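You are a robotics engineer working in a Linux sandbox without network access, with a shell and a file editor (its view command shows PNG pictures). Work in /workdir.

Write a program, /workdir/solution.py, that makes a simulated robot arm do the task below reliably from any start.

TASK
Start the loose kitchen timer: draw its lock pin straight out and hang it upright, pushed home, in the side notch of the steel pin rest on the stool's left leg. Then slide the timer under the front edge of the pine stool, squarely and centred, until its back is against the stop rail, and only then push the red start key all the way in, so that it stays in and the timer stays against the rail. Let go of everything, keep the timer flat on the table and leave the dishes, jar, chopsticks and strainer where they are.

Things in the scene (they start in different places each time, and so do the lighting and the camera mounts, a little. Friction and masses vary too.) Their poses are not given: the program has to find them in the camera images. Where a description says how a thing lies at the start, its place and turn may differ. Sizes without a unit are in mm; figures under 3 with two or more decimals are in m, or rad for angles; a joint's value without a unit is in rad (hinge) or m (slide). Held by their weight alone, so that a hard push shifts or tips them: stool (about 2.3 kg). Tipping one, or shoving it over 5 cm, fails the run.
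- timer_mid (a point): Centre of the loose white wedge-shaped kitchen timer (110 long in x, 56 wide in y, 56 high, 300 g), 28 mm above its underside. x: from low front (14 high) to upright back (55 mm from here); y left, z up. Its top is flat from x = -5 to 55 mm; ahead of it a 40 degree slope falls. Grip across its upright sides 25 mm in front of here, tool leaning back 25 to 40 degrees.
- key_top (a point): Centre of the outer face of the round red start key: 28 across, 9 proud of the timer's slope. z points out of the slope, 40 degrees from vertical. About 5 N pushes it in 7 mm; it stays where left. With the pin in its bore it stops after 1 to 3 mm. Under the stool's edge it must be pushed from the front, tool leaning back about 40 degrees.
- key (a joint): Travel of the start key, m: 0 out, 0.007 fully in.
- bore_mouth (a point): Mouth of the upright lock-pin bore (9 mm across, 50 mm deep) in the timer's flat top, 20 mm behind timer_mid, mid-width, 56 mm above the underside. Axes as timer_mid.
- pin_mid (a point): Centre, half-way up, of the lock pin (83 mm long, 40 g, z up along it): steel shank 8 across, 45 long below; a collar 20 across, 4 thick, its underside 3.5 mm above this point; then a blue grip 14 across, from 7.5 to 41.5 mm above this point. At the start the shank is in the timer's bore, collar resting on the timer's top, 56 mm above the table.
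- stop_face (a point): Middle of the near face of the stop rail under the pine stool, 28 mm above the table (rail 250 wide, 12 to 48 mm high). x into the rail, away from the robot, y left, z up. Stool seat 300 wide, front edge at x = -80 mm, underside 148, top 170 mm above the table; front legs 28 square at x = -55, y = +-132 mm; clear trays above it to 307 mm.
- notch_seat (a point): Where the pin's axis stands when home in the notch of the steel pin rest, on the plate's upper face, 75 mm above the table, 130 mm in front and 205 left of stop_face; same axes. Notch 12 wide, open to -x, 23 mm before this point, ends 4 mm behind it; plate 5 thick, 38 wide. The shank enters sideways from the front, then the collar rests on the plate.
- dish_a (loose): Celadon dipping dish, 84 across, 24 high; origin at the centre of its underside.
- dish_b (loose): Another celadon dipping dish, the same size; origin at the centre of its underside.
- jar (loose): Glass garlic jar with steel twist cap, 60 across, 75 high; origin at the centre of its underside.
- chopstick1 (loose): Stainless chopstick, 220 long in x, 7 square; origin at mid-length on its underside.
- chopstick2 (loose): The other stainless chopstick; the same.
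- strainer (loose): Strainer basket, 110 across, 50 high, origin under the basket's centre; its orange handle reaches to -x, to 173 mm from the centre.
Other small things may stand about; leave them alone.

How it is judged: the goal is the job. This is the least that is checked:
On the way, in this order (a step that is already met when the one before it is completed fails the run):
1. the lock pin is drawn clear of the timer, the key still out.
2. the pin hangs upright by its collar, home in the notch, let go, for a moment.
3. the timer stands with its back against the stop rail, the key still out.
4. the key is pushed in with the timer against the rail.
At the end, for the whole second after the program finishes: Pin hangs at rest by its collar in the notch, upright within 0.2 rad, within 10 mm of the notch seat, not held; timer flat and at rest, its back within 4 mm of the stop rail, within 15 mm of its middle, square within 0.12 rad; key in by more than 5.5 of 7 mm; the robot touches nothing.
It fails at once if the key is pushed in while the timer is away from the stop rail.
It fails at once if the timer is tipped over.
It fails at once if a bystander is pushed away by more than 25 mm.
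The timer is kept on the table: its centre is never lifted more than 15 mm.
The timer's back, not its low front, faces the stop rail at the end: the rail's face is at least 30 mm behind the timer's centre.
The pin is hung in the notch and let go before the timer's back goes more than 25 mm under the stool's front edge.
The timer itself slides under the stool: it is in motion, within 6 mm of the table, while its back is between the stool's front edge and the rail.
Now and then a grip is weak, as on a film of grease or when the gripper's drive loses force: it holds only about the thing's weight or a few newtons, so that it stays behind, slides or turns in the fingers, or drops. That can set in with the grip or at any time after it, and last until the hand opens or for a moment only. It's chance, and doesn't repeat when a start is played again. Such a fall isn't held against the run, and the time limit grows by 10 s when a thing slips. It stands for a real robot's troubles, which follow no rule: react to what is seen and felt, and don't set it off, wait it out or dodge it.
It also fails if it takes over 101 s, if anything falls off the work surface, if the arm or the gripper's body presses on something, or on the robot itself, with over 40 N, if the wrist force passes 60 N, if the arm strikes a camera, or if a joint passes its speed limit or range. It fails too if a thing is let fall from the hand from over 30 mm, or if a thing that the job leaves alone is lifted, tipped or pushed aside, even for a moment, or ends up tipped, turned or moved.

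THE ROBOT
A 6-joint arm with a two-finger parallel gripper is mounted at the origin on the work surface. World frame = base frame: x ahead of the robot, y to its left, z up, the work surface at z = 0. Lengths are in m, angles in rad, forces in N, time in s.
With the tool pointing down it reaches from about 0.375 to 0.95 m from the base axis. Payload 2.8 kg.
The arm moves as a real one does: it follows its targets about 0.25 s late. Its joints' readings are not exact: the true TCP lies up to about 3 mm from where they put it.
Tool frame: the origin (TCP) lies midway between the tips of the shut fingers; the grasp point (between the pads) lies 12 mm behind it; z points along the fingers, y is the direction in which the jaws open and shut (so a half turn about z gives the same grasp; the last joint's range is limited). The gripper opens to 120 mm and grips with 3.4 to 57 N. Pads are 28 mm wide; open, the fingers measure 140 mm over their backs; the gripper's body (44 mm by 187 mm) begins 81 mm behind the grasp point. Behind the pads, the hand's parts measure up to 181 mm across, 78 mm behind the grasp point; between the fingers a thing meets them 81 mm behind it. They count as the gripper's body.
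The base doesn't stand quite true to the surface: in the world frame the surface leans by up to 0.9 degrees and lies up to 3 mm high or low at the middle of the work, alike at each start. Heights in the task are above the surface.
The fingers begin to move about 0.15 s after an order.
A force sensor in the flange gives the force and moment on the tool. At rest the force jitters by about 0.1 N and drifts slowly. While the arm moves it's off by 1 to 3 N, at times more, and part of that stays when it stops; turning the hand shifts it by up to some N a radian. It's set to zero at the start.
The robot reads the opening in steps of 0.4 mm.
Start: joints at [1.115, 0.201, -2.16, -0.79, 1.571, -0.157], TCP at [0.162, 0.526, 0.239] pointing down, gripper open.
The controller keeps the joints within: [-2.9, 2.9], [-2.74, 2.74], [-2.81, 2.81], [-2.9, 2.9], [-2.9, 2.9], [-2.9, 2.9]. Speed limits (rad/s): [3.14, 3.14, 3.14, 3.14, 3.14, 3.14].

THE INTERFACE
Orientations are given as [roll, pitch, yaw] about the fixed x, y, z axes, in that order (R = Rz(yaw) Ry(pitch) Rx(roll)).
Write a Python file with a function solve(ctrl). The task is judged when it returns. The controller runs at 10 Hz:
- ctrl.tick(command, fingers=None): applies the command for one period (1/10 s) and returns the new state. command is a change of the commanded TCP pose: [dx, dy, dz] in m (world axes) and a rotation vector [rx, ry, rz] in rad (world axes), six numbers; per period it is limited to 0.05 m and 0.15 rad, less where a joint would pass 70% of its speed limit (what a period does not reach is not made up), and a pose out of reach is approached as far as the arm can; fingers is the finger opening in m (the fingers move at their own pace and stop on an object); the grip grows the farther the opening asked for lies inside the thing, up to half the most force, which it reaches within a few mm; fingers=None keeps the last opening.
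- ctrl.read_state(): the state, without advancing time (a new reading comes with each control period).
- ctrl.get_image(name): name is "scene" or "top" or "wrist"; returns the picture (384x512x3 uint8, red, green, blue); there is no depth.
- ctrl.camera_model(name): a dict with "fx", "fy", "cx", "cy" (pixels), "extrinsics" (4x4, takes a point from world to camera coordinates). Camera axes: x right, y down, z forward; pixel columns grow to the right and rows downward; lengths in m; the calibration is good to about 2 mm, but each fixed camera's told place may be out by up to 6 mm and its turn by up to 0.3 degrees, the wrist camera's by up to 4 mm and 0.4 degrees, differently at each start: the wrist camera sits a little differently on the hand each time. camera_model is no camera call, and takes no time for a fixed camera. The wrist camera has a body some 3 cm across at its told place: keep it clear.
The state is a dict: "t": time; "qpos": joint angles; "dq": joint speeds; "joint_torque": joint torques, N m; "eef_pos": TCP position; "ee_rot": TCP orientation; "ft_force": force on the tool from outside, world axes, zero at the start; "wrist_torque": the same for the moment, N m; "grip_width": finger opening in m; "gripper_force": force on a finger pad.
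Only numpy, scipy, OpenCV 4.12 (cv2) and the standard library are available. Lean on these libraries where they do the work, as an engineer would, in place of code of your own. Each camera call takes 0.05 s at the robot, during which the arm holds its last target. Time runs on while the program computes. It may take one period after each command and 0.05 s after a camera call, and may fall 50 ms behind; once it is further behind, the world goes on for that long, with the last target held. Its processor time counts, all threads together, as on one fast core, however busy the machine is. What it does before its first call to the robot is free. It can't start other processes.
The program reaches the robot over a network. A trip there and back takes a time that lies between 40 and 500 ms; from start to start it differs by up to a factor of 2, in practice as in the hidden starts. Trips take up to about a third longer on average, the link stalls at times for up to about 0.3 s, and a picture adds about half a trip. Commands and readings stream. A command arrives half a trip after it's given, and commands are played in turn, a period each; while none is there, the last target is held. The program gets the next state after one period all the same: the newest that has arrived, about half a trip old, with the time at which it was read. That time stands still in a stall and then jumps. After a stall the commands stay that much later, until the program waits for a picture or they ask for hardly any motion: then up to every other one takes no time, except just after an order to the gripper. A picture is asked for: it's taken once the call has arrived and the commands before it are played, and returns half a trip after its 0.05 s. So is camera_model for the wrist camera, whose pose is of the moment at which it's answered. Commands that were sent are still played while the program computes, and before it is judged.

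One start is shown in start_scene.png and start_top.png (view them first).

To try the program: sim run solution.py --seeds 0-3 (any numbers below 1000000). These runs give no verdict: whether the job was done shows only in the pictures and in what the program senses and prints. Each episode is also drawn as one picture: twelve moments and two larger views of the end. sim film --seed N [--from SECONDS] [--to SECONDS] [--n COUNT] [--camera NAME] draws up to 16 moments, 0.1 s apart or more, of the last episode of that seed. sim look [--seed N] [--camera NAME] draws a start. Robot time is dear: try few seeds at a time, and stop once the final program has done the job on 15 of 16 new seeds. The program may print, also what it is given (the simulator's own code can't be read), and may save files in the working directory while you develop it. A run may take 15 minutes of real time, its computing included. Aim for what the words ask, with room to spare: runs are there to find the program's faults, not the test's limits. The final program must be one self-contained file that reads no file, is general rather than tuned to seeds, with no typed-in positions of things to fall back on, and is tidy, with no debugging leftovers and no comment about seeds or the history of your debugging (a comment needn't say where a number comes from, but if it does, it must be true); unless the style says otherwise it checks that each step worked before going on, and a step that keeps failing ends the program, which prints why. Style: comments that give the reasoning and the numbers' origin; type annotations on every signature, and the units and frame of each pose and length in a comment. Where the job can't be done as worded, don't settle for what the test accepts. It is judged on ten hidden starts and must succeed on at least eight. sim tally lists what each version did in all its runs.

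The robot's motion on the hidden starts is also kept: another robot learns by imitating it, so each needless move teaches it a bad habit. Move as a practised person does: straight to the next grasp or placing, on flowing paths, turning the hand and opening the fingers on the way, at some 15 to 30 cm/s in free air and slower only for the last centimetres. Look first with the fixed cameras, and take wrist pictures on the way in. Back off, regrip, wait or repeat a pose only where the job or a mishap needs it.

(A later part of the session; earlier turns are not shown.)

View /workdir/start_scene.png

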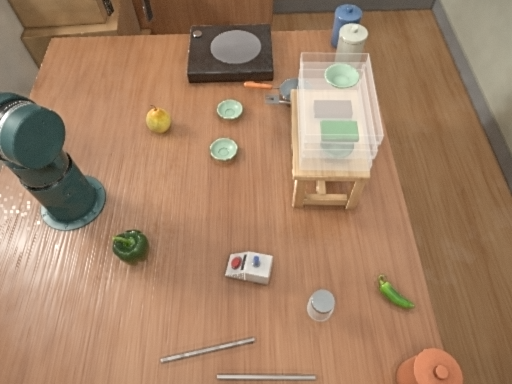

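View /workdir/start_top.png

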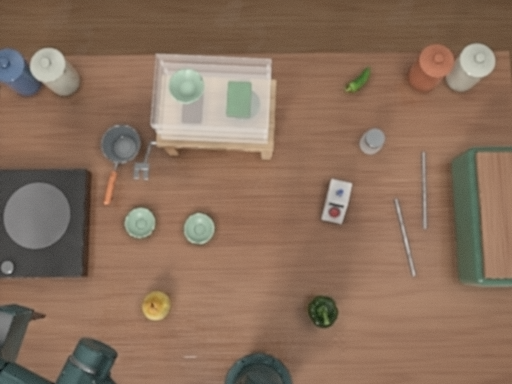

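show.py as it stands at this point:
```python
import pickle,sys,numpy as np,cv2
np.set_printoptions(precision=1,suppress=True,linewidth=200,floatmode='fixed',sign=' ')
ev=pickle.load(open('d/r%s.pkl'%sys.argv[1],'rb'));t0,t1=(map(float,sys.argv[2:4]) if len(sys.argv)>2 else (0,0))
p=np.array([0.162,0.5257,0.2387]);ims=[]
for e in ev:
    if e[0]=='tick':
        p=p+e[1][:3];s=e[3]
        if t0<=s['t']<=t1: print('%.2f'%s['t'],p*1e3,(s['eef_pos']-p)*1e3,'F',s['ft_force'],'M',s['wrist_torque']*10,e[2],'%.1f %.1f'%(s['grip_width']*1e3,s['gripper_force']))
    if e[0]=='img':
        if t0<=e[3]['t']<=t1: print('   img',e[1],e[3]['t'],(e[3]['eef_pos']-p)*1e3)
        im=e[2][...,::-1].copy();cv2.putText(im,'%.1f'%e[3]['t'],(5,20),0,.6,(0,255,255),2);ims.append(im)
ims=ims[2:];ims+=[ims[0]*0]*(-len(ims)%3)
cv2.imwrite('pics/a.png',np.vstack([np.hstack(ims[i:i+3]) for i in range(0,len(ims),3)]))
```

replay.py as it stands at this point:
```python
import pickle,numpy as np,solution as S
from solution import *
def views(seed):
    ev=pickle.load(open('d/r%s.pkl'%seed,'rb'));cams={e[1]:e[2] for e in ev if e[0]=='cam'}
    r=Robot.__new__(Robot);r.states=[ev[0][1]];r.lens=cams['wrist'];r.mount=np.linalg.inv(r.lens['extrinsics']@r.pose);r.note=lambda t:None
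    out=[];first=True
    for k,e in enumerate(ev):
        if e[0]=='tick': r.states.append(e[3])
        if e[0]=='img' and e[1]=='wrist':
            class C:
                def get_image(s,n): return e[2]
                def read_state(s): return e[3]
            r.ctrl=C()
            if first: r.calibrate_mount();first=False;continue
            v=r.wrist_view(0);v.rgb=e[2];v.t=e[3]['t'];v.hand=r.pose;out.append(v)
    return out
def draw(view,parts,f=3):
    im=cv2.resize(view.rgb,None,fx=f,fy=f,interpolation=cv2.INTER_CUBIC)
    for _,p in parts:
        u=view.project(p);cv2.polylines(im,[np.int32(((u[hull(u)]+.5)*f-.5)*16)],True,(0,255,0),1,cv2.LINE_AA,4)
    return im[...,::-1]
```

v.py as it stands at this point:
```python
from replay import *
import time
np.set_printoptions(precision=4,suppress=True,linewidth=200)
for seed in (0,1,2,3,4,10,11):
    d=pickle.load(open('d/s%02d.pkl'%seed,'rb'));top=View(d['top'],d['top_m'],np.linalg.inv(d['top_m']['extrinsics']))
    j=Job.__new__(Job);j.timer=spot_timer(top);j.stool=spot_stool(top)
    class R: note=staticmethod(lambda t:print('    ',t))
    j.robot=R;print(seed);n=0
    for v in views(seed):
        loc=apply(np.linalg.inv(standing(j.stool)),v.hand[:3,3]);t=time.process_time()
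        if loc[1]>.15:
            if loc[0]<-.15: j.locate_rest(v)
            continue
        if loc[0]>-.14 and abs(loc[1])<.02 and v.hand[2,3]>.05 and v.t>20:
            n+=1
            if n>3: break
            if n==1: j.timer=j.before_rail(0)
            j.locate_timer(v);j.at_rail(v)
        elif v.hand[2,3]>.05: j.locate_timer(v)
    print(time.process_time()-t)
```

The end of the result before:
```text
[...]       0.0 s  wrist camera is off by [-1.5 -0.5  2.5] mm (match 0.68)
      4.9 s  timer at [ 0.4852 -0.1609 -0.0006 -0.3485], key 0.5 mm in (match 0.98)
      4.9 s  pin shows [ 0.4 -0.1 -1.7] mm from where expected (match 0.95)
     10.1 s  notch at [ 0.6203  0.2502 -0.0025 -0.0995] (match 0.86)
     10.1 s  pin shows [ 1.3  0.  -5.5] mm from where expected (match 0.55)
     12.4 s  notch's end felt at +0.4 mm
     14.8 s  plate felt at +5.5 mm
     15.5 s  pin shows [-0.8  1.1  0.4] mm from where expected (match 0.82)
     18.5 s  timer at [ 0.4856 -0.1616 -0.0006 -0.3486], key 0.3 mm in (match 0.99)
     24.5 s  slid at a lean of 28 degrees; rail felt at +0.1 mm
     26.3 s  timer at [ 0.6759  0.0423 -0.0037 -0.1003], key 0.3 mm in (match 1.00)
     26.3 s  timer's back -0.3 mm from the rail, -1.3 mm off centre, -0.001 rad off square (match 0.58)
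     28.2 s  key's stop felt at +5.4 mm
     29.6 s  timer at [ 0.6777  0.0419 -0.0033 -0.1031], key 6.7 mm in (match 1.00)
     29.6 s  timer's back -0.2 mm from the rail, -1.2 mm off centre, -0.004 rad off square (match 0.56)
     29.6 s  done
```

```bash
cd /workdir; python3 show.py 6 10.6 15.9 | cut -c1-130;python3 show.py 6 19.5 25 | cut -c1-130; cat > v.py <<'E'
from replay import *
rows=[]
for seed in (5,6,9,12):
    d=pickle.load(open('d/r%d.pkl'%seed,'rb'));m=[e[2] for e in d if e[0]=='cam' and e[1]=='top'][0];top=View([e[2] for e in d if e[0]=='img'][0],m,np.linalg.inv(m['extrinsics']))
    j=Job.__new__(Job);j.timer=spot_timer(top);j.stool=spot_stool(top);j.stool[2]=-.002
    class R: note=staticmethod(lambda t:print('    ',t))
    j.robot=R;V=views(seed);j.locate_rest(V[1])
    rows.append(np.vstack([draw(v,placed(standing(j.stool),FORK),4)[y:y+h,920:1420] for v,y,h in ((V[1],480,820),(V[2],900,520))]))
cv2.imwrite('pics/a.png',np.hstack(rows))
E
python3 v.py
```

View /workdir/pics/a.png

```text
10.64 [ 630.4  176.3   95.9] [-17.1   1.6   1.5] F [ 1.6 -4.6  2.1] M [-2.1  4.1  0.7] None 13.8 14.9
10.74 [ 634.2  176.1   95.4] [-15.7   1.1   1.4] F [ 1.8 -3.8  1.6] M [-2.0  4.0  0.7] None 13.8 14.9
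10.84 [ 636.3  176.0   95.2] [-13.2   0.7   1.0] F [ 2.2 -3.8  1.9] M [-1.8  4.0  0.8] None 13.8 14.9
10.94 [ 637.1  176.0   95.2] [-9.5  0.4  0.6] F [ 1.6 -3.9  2.2] M [-1.9  4.0  0.7] None 13.8 14.9
11.03 [ 637.5  176.0   95.2] [-6.4  0.2  0.3] F [ 1.7 -3.8  2.4] M [-1.9  3.9  0.8] None 13.8 14.9
11.14 [ 637.9  175.9   95.2] [-3.9  0.0 -0.0] F [ 2.4 -3.9  2.0] M [-1.8  3.8  0.8] None 13.8 14.9
11.22 [ 638.3  175.9   95.2] [-3.0  0.0 -0.1] F [ 2.3 -3.9  2.0] M [-1.9  3.7  0.9] None 13.8 14.9
11.33 [ 638.7  175.9   95.2] [-2.2  0.0 -0.2] F [ 2.2 -3.8  1.9] M [-2.0  3.9  0.8] None 13.8 14.9
11.44 [ 639.1  175.9   95.2] [-1.9  0.0 -0.2] F [ 1.9 -3.9  2.0] M [-2.0  4.0  0.8] None 13.8 14.9
11.54 [ 639.5  175.9   95.2] [-1.7  0.0 -0.2] F [ 2.0 -3.8  2.1] M [-1.9  3.9  0.8] None 13.8 14.9
11.64 [ 639.9  175.9   95.2] [-1.6  0.0 -0.2] F [ 2.0 -4.0  2.0] M [-1.9  4.0  0.8] None 13.8 14.9
11.74 [ 640.3  175.8   95.2] [-1.6 -0.0 -0.2] F [ 2.1 -3.8  2.1] M [-2.0  4.0  0.8] None 13.8 14.9
11.84 [ 640.7  175.8   95.2] [-1.6  0.0 -0.3] F [ 1.9 -3.9  2.0] M [-1.9  4.4  0.7] None 13.8 14.9
11.94 [ 641.1  175.8   95.2] [-1.6  0.0 -0.3] F [ 1.6 -3.9  2.1] M [-1.9  4.5  0.7] None 13.8 14.9
12.03 [ 641.5  175.8   95.2] [-1.6  0.0 -0.2] F [ 1.5 -3.6  2.1] M [-1.9  4.5  0.8] None 13.8 14.9
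12.14 [ 641.9  175.8   95.2] [-1.6  0.0 -0.2] F [ 1.5 -4.0  1.8] M [-1.9  4.6  0.7] None 13.8 14.9
12.22 [ 642.3  175.8   95.2] [-1.6  0.0 -0.2] F [ 1.5 -3.9  2.0] M [-1.9  4.6  0.7] None 13.8 14.9
12.22 [ 642.7  175.7   95.2] [-2.0  0.0 -0.2] F [ 1.5 -3.9  2.0] M [-1.9  4.6  0.7] None 13.8 14.9
12.43 [ 643.1  175.7   95.2] [-1.6 -0.0 -0.2] F [ 1.7 -4.0  2.3] M [-2.0  4.5  0.8] None 13.8 14.9
12.53 [ 643.4  175.7   95.2] [-1.6  0.0 -0.2] F [ 1.7 -4.1  2.5] M [-2.0  4.4  0.8] None 13.8 14.9
12.64 [ 643.7  175.7   95.2] [-1.5 -0.0 -0.2] F [ 1.9 -4.3  2.1] M [-2.0  4.5  0.8] None 13.8 14.9
12.74 [ 643.8  175.7   95.2] [-1.3 -0.0 -0.2] F [ 1.7 -4.2  2.0] M [-1.9  4.5  0.8] None 13.8 14.9
12.83 [ 643.8  175.7   95.2] [-1.0 -0.0 -0.2] F [ 1.6 -3.9  1.9] M [-1.9  4.4  0.8] None 13.8 14.9
12.94 [ 643.8  175.7   95.2] [-0.6 -0.0 -0.2] F [ 1.7 -3.8  1.9] M [-1.8  4.5  0.8] None 13.8 14.9
13.04 [ 643.8  175.7   95.2] [-0.4 -0.0 -0.2] F [ 1.7 -3.9  1.6] M [-1.7  4.5  0.7] None 13.8 14.9
13.14 [ 643.8  175.7   95.2] [-0.3 -0.0 -0.2] F [ 1.8 -3.8  1.8] M [-1.8  4.4  0.9] None 13.8 14.9
13.24 [ 643.8  175.7   95.2] [-0.2 -0.1 -0.2] F [ 1.8 -3.9  1.8] M [-1.9  4.5  0.8] None 13.8 14.9
13.33 [ 643.8  175.7   95.2] [-0.2 -0.1 -0.2] F [ 1.8 -4.0  1.9] M [-1.7  4.5  0.8] None 13.8 14.9
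13.44 [ 643.8  175.7   94.8] [-0.1 -0.1  0.1] F [ 1.8 -3.9  1.8] M [-1.9  4.5  0.8] None 13.8 14.9
13.54 [ 643.8  175.7   93.9] [-0.1 -0.1  1.1] F [ 1.7 -3.9  2.0] M [-1.9  4.4  0.7] None 13.8 14.9
13.64 [ 643.8  175.7   92.3] [-0.1 -0.1  2.5] F [ 2.0 -4.0  1.9] M [-1.9  4.5  0.8] None 13.8 14.9
13.74 [ 643.8  175.7   90.8] [-0.2 -0.1  3.3] F [ 2.1 -4.0  2.0] M [-1.9  4.3  0.8] None 13.8 14.9
13.84 [ 643.8  175.7   89.8] [-0.4 -0.1  2.9] F [ 2.0 -3.9  2.5] M [-1.9  4.3  0.8] None 13.8 14.9
13.94 [ 643.8  175.7   89.1] [-0.6 -0.2  1.7] F [ 1.9 -3.9  2.0] M [-1.9  4.1  0.8] None 13.8 14.9
14.04 [ 643.8  175.7   88.4] [-0.8 -0.2  0.9] F [ 2.1 -4.0  2.0] M [-2.0  4.2  0.8] None 13.8 14.9
14.14 [ 643.8  175.7   87.7] [-0.5 -0.1  1.3] F [ 1.9 -3.9  2.3] M [-1.9  4.6  0.8] None 13.8 14.9
14.24 [ 643.8  175.7   87.0] [-0.4 -0.1  1.6] F [ 1.9 -3.9  2.4] M [-1.9  4.6  0.8] None 13.8 14.9
14.34 [ 643.8  175.7   86.3] [-0.3 -0.1  1.7] F [ 2.0 -3.6  2.5] M [-1.8  4.5  0.8] None 13.8 14.9
14.43 [ 643.8  175.7   85.6] [-0.2 -0.1  1.9] F [ 1.9 -3.5  2.3] M [-1.8  4.7  0.8] None 13.8 14.9
14.53 [ 643.8  175.7   84.9] [-0.2 -0.1  2.0] F [ 1.6 -3.9  2.4] M [-2.0  4.7  0.9] None 13.8 14.9
14.59 [ 643.8  175.7   84.2] [-0.2 -0.1  2.3] F [ 1.8 -3.6  2.5] M [-2.0  4.7  0.8] None 13.8 14.9
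14.59 [ 643.8  175.7   83.5] [-0.2 -0.1  3.0] F [ 1.8 -3.6  2.5] M [-2.0  4.7  0.8] None 13.8 14.9
14.84 [ 643.8  175.7   82.8] [ 0.1 -0.1  2.5] F [ 1.5 -3.9  3.8] M [-2.2  3.6  0.7] None 13.8 14.9
14.94 [ 643.8  175.7   85.8] [ 0.3 -0.1 -0.7] F [ 1.9 -3.7  4.2] M [-2.2  2.7  0.7] None 13.8 14.9
15.03 [ 643.8  175.7   85.8] [ 0.2 -0.1 -1.1] F [ 1.8 -3.9  4.1] M [-2.0  2.6  0.8] 0.045 13.8 14.9
15.14 [ 643.8  175.7   85.8] [ 0.1 -0.1 -1.9] F [ 2.3 -3.8  4.2] M [-2.0  2.7  0.8] 0.045 13.8 14.9
15.22 [ 643.8  175.7   85.8] [-0.1 -0.1 -2.3] F [ 2.2 -3.7  3.4] M [-2.0  3.2  0.8] 0.045 13.8 14.9
15.34 [ 643.8  175.7   85.8] [-0.1 -0.1 -2.3] F [ 2.4 -3.9  3.0] M [-1.9  3.3  0.8] 0.045 14.8 0.0
15.44 [ 643.8  175.7   85.8] [-0.1 -0.1 -2.4] F [ 2.4 -3.5  2.5] M [-2.0  3.4  0.9] 0.045 35.1 0.0
15.53 [ 643.8  175.7   85.8] [-0.2 -0.1 -2.4] F [ 2.4 -3.9  2.6] M [-2.1  3.5  0.9] 0.045 43.4 0.0
   img wrist 15.8833 [ 1.0  0.1  0.6]
19.56 [ 580.3 -104.8   21.6] [-0.1 -0.1  2.6] F [ 2.4 -4.7  2.5] M [-1.3  3.6  1.1] 0.049 80.0 0.0
19.65 [ 580.3 -104.8   21.6] [-0.1 -0.1  1.4] F [ 2.1 -4.5  2.7] M [-1.6  3.5  1.1] 0.049 80.0 0.0
19.76 [ 580.3 -104.8   21.6] [ 0.0 -0.1  0.7] F [ 2.2 -4.8  3.0] M [-1.6  3.5  1.1] 0.049 72.0 0.0
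19.86 [ 580.3 -104.8   21.6] [-0.0 -0.4  0.5] F [ 1.3 -4.5  3.5] M [-2.3  4.8  0.7] 0.049 55.7 28.5
19.96 [ 580.3 -104.8   21.6] [-0.0 -0.4  0.4] F [ 0.9 -4.5  4.5] M [-2.7  4.7  0.5] 0.049 55.7 28.5
20.06 [ 580.3 -104.6   21.5] [-0.0 -0.6  0.5] F [ 0.4 -4.3  5.3] M [-2.8  4.9  0.4] None 55.7 28.5
20.15 [ 580.4 -102.3   21.5] [-0.1 -2.9  0.6] F [ 0.4 -4.2  5.9] M [-3.4  4.5  0.0] None 55.7 28.5
20.15 [581.0 -94.8  21.4] [ -0.7 -10.4   0.6] F [ 0.4 -4.2  5.9] M [-3.4  4.5  0.0] None 55.7 28.5
20.35 [582.0 -82.2  21.4] [ -1.7 -23.0   0.6] F [-0.5 -4.6  7.9] M [-4.4  4.2 -0.8] None 55.7 28.5
20.46 [583.1 -67.4  21.5] [ -2.7 -37.8   0.6] F [ 0.2 -5.0  8.0] M [-5.1  2.9 -1.2] None 55.7 28.5
20.55 [584.3 -52.5  21.6] [ -3.8 -52.5   0.5] F [ 1.1 -6.3  7.6] M [-5.9  1.6 -1.5] None 55.7 28.5
20.65 [586.5 -39.3  21.6] [ -5.2 -61.4   0.4] F [ 1.7 -6.6  5.8] M [-5.6  1.7 -1.4] None 55.7 28.5
20.76 [591.8 -30.9  21.6] [ -8.6 -58.4   0.3] F [ 1.8 -6.5  6.0] M [-5.1  2.8 -0.3] None 55.7 28.5
20.85 [600.7 -28.0  21.6] [-15.9 -49.2   0.3] F [ 2.1 -6.7  4.9] M [-5.0  3.1 -0.4] None 55.7 28.5
20.96 [611.4 -28.1  21.5] [-25.9 -33.4   0.2] F [ 1.9 -5.0  5.9] M [-4.2  2.6 -0.5] None 55.7 28.5
21.05 [622.4 -28.6  21.5] [-35.8 -20.8   0.2] F [ 2.1 -6.7  4.7] M [-4.8  2.7 -0.6] None 55.7 28.5
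21.15 [633.4 -29.0  21.4] [-45.1 -10.3   0.2] F [-0.9 -6.7 13.5] M [-6.4 -2.3 -2.8] None 55.7 28.5
21.26 [644.4 -29.5  21.7] [-49.1  -3.4  -0.3] F [-2.7 -5.3 18.0] M [-5.1 -2.0 -2.0] None 55.7 28.5
21.36 [655.1 -30.0  22.1] [-51.2   0.4  -0.8] F [-3.5 -4.7 19.1] M [-3.5 -0.6 -0.8] None 55.7 28.5
21.45 [664.3 -30.4  22.1] [-51.3   2.4  -0.9] F [-4.0 -3.8 19.5] M [-2.6 -0.1 -0.3] None 55.7 28.5
21.56 [670.5 -30.6  22.1] [-46.2   3.5  -1.1] F [-4.0 -4.2 19.1] M [-2.8  0.2  0.5] None 55.7 28.5
21.65 [674.3 -30.8  22.1] [-40.2   3.9  -1.2] F [-3.9 -3.7 18.3] M [-3.9  0.1  0.5] None 55.7 28.5
21.76 [676.9 -30.9  22.1] [-31.7   3.9  -1.4] F [-3.3 -3.8 17.8] M [-4.4  0.1  0.5] None 55.7 28.5
21.86 [678.8 -31.0  22.1] [-24.4   3.7  -1.5] F [-2.8 -3.1 16.9] M [-4.2  0.1  0.5] None 55.7 28.5
21.96 [679.7 -31.0  22.1] [-18.1   3.5  -1.6] F [-2.8 -2.9 15.9] M [-4.2  0.1  0.5] None 55.7 28.5
22.04 [680.3 -31.1  22.1] [-14.1   3.4  -1.6] F [-2.9 -3.5 15.8] M [-4.2  0.1  0.5] None 55.7 28.5
22.15 [680.8 -31.1  22.1] [-10.2   3.2  -1.7] F [-2.8 -4.1 16.2] M [-4.4 -0.0  0.5] None 55.7 28.5
22.25 [681.3 -31.1  22.1] [-8.0  3.2 -1.7] F [-2.7 -3.5 16.0] M [-4.3  0.0  0.4] None 55.7 28.5
22.36 [681.8 -31.1  22.1] [-6.6  3.1 -1.8] F [-3.2 -3.7 16.0] M [-4.3  0.1  0.5] None 55.7 28.5
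22.45 [682.3 -31.2  22.1] [-6.1  3.1 -1.8] F [-3.1 -3.6 15.8] M [-4.3  0.0  0.4] None 55.7 28.5
22.56 [682.8 -31.2  22.1] [-5.7  3.1 -1.8] F [-3.2 -3.5 15.8] M [-4.3  0.0  0.5] None 55.7 28.5
22.66 [683.3 -31.2  22.1] [-5.6  3.1 -1.8] F [-3.2 -3.3 15.5] M [-4.1 -0.1  0.5] None 55.7 28.5
22.76 [683.8 -31.2  22.1] [-5.5  3.1 -1.8] F [-3.0 -3.3 15.6] M [-4.2 -0.1  0.6] None 55.7 28.5
22.86 [684.3 -31.2  22.1] [-5.5  3.1 -1.8] F [-3.1 -3.2 15.9] M [-4.1 -0.1  0.5] None 55.7 28.5
22.96 [684.8 -31.3  22.1] [-5.5  3.1 -1.8] F [-3.0 -3.4 15.8] M [-4.3 -0.1  0.5] None 55.7 28.5
23.05 [685.3 -31.3  22.1] [-5.5  3.1 -1.8] F [-3.0 -3.5 16.4] M [-4.3 -0.0  0.6] None 55.7 28.5
23.16 [685.8 -31.3  22.1] [-5.5  3.1 -1.8] F [-3.0 -3.5 16.1] M [-4.3 -0.0  0.6] None 55.7 28.5
23.25 [686.3 -31.3  22.1] [-5.5  3.1 -1.8] F [-3.0 -3.7 16.2] M [-4.4  0.0  0.5] None 55.7 28.5
23.36 [686.8 -31.3  22.1] [-5.9  3.1 -1.9] F [-8.8 -3.5 19.7] M [-3.9  6.7  0.9] None 55.7 28.5
23.46 [680.0 -31.1  22.1] [ 1.0  2.8 -1.9] F [-10.8  -3.0  21.4] M [-3.5  9.0  0.2] None 55.7 28.5
23.56 [680.0 -31.1  22.1] [ 1.4  2.8 -1.9] F [-11.2  -3.0  21.2] M [-3.3  9.2  0.0] 0.08 55.7 28.5
23.65 [680.0 -31.1  22.1] [ 1.9  2.8 -1.9] F [-11.0  -3.2  21.1] M [-3.5  9.1  0.2] 0.08 55.7 28.5
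23.75 [680.0 -31.1  22.1] [ 2.0  2.8 -1.9] F [-9.7 -3.2 20.3] M [-3.7  7.6  0.0] 0.08 55.7 28.5
23.86 [680.0 -31.1  22.1] [ 1.5  3.3 -3.7] F [ 3.3 -2.8  0.5] M [-0.9  3.4  1.3] 0.08 57.9 0.0
23.95 [680.0 -31.1  22.1] [-0.8  3.7 -5.3] F [ 2.3 -3.1  3.6] M [-1.4  2.5  1.2] 0.08 74.9 0.0
24.06 [679.9 -31.0  22.2] [-1.5  3.0 -5.6] F [ 2.4 -4.0  2.0] M [-2.1  3.8  0.9] None 79.6 0.0
24.16 [678.3 -30.9  24.0] [ 0.8  2.6 -5.2] F [ 2.4 -3.8  2.5] M [-1.9  3.4  0.8] None 80.0 0.0
24.26 [673.2 -30.4  29.5] [ 6.3  1.8 -9.3] F [ 2.4 -3.8  2.1] M [-1.8  3.4  0.9] None 80.0 0.0
24.36 [664.7 -29.5  38.7] [ 15.0   0.6 -17.7] F [ 2.6 -4.0  2.0] M [-1.9  3.3  0.9] None 80.0 0.0
24.45 [672.2 -29.3  29.7] [ 7.3  0.6 -7.9] F [ 2.2 -3.9  1.8] M [-1.8  3.4  0.8] None 80.0 0.0
24.56 [679.7 -29.1  20.7] [-1.9 -0.7  3.4] F [ 2.4 -3.7  1.9] M [-1.8  3.4  0.8] None 80.0 0.0
     notch at [ 0.6247  0.2039 -0.0063 -0.0752] (match 0.74)
     notch at [ 0.6339  0.1764 -0.0041 -0.0419] (match 0.87)
     notch at [ 0.5761  0.213  -0.0019  0.0812] (match 0.81)
     notch at [ 0.6204  0.2501 -0.0029 -0.0999] (match 0.86)
```

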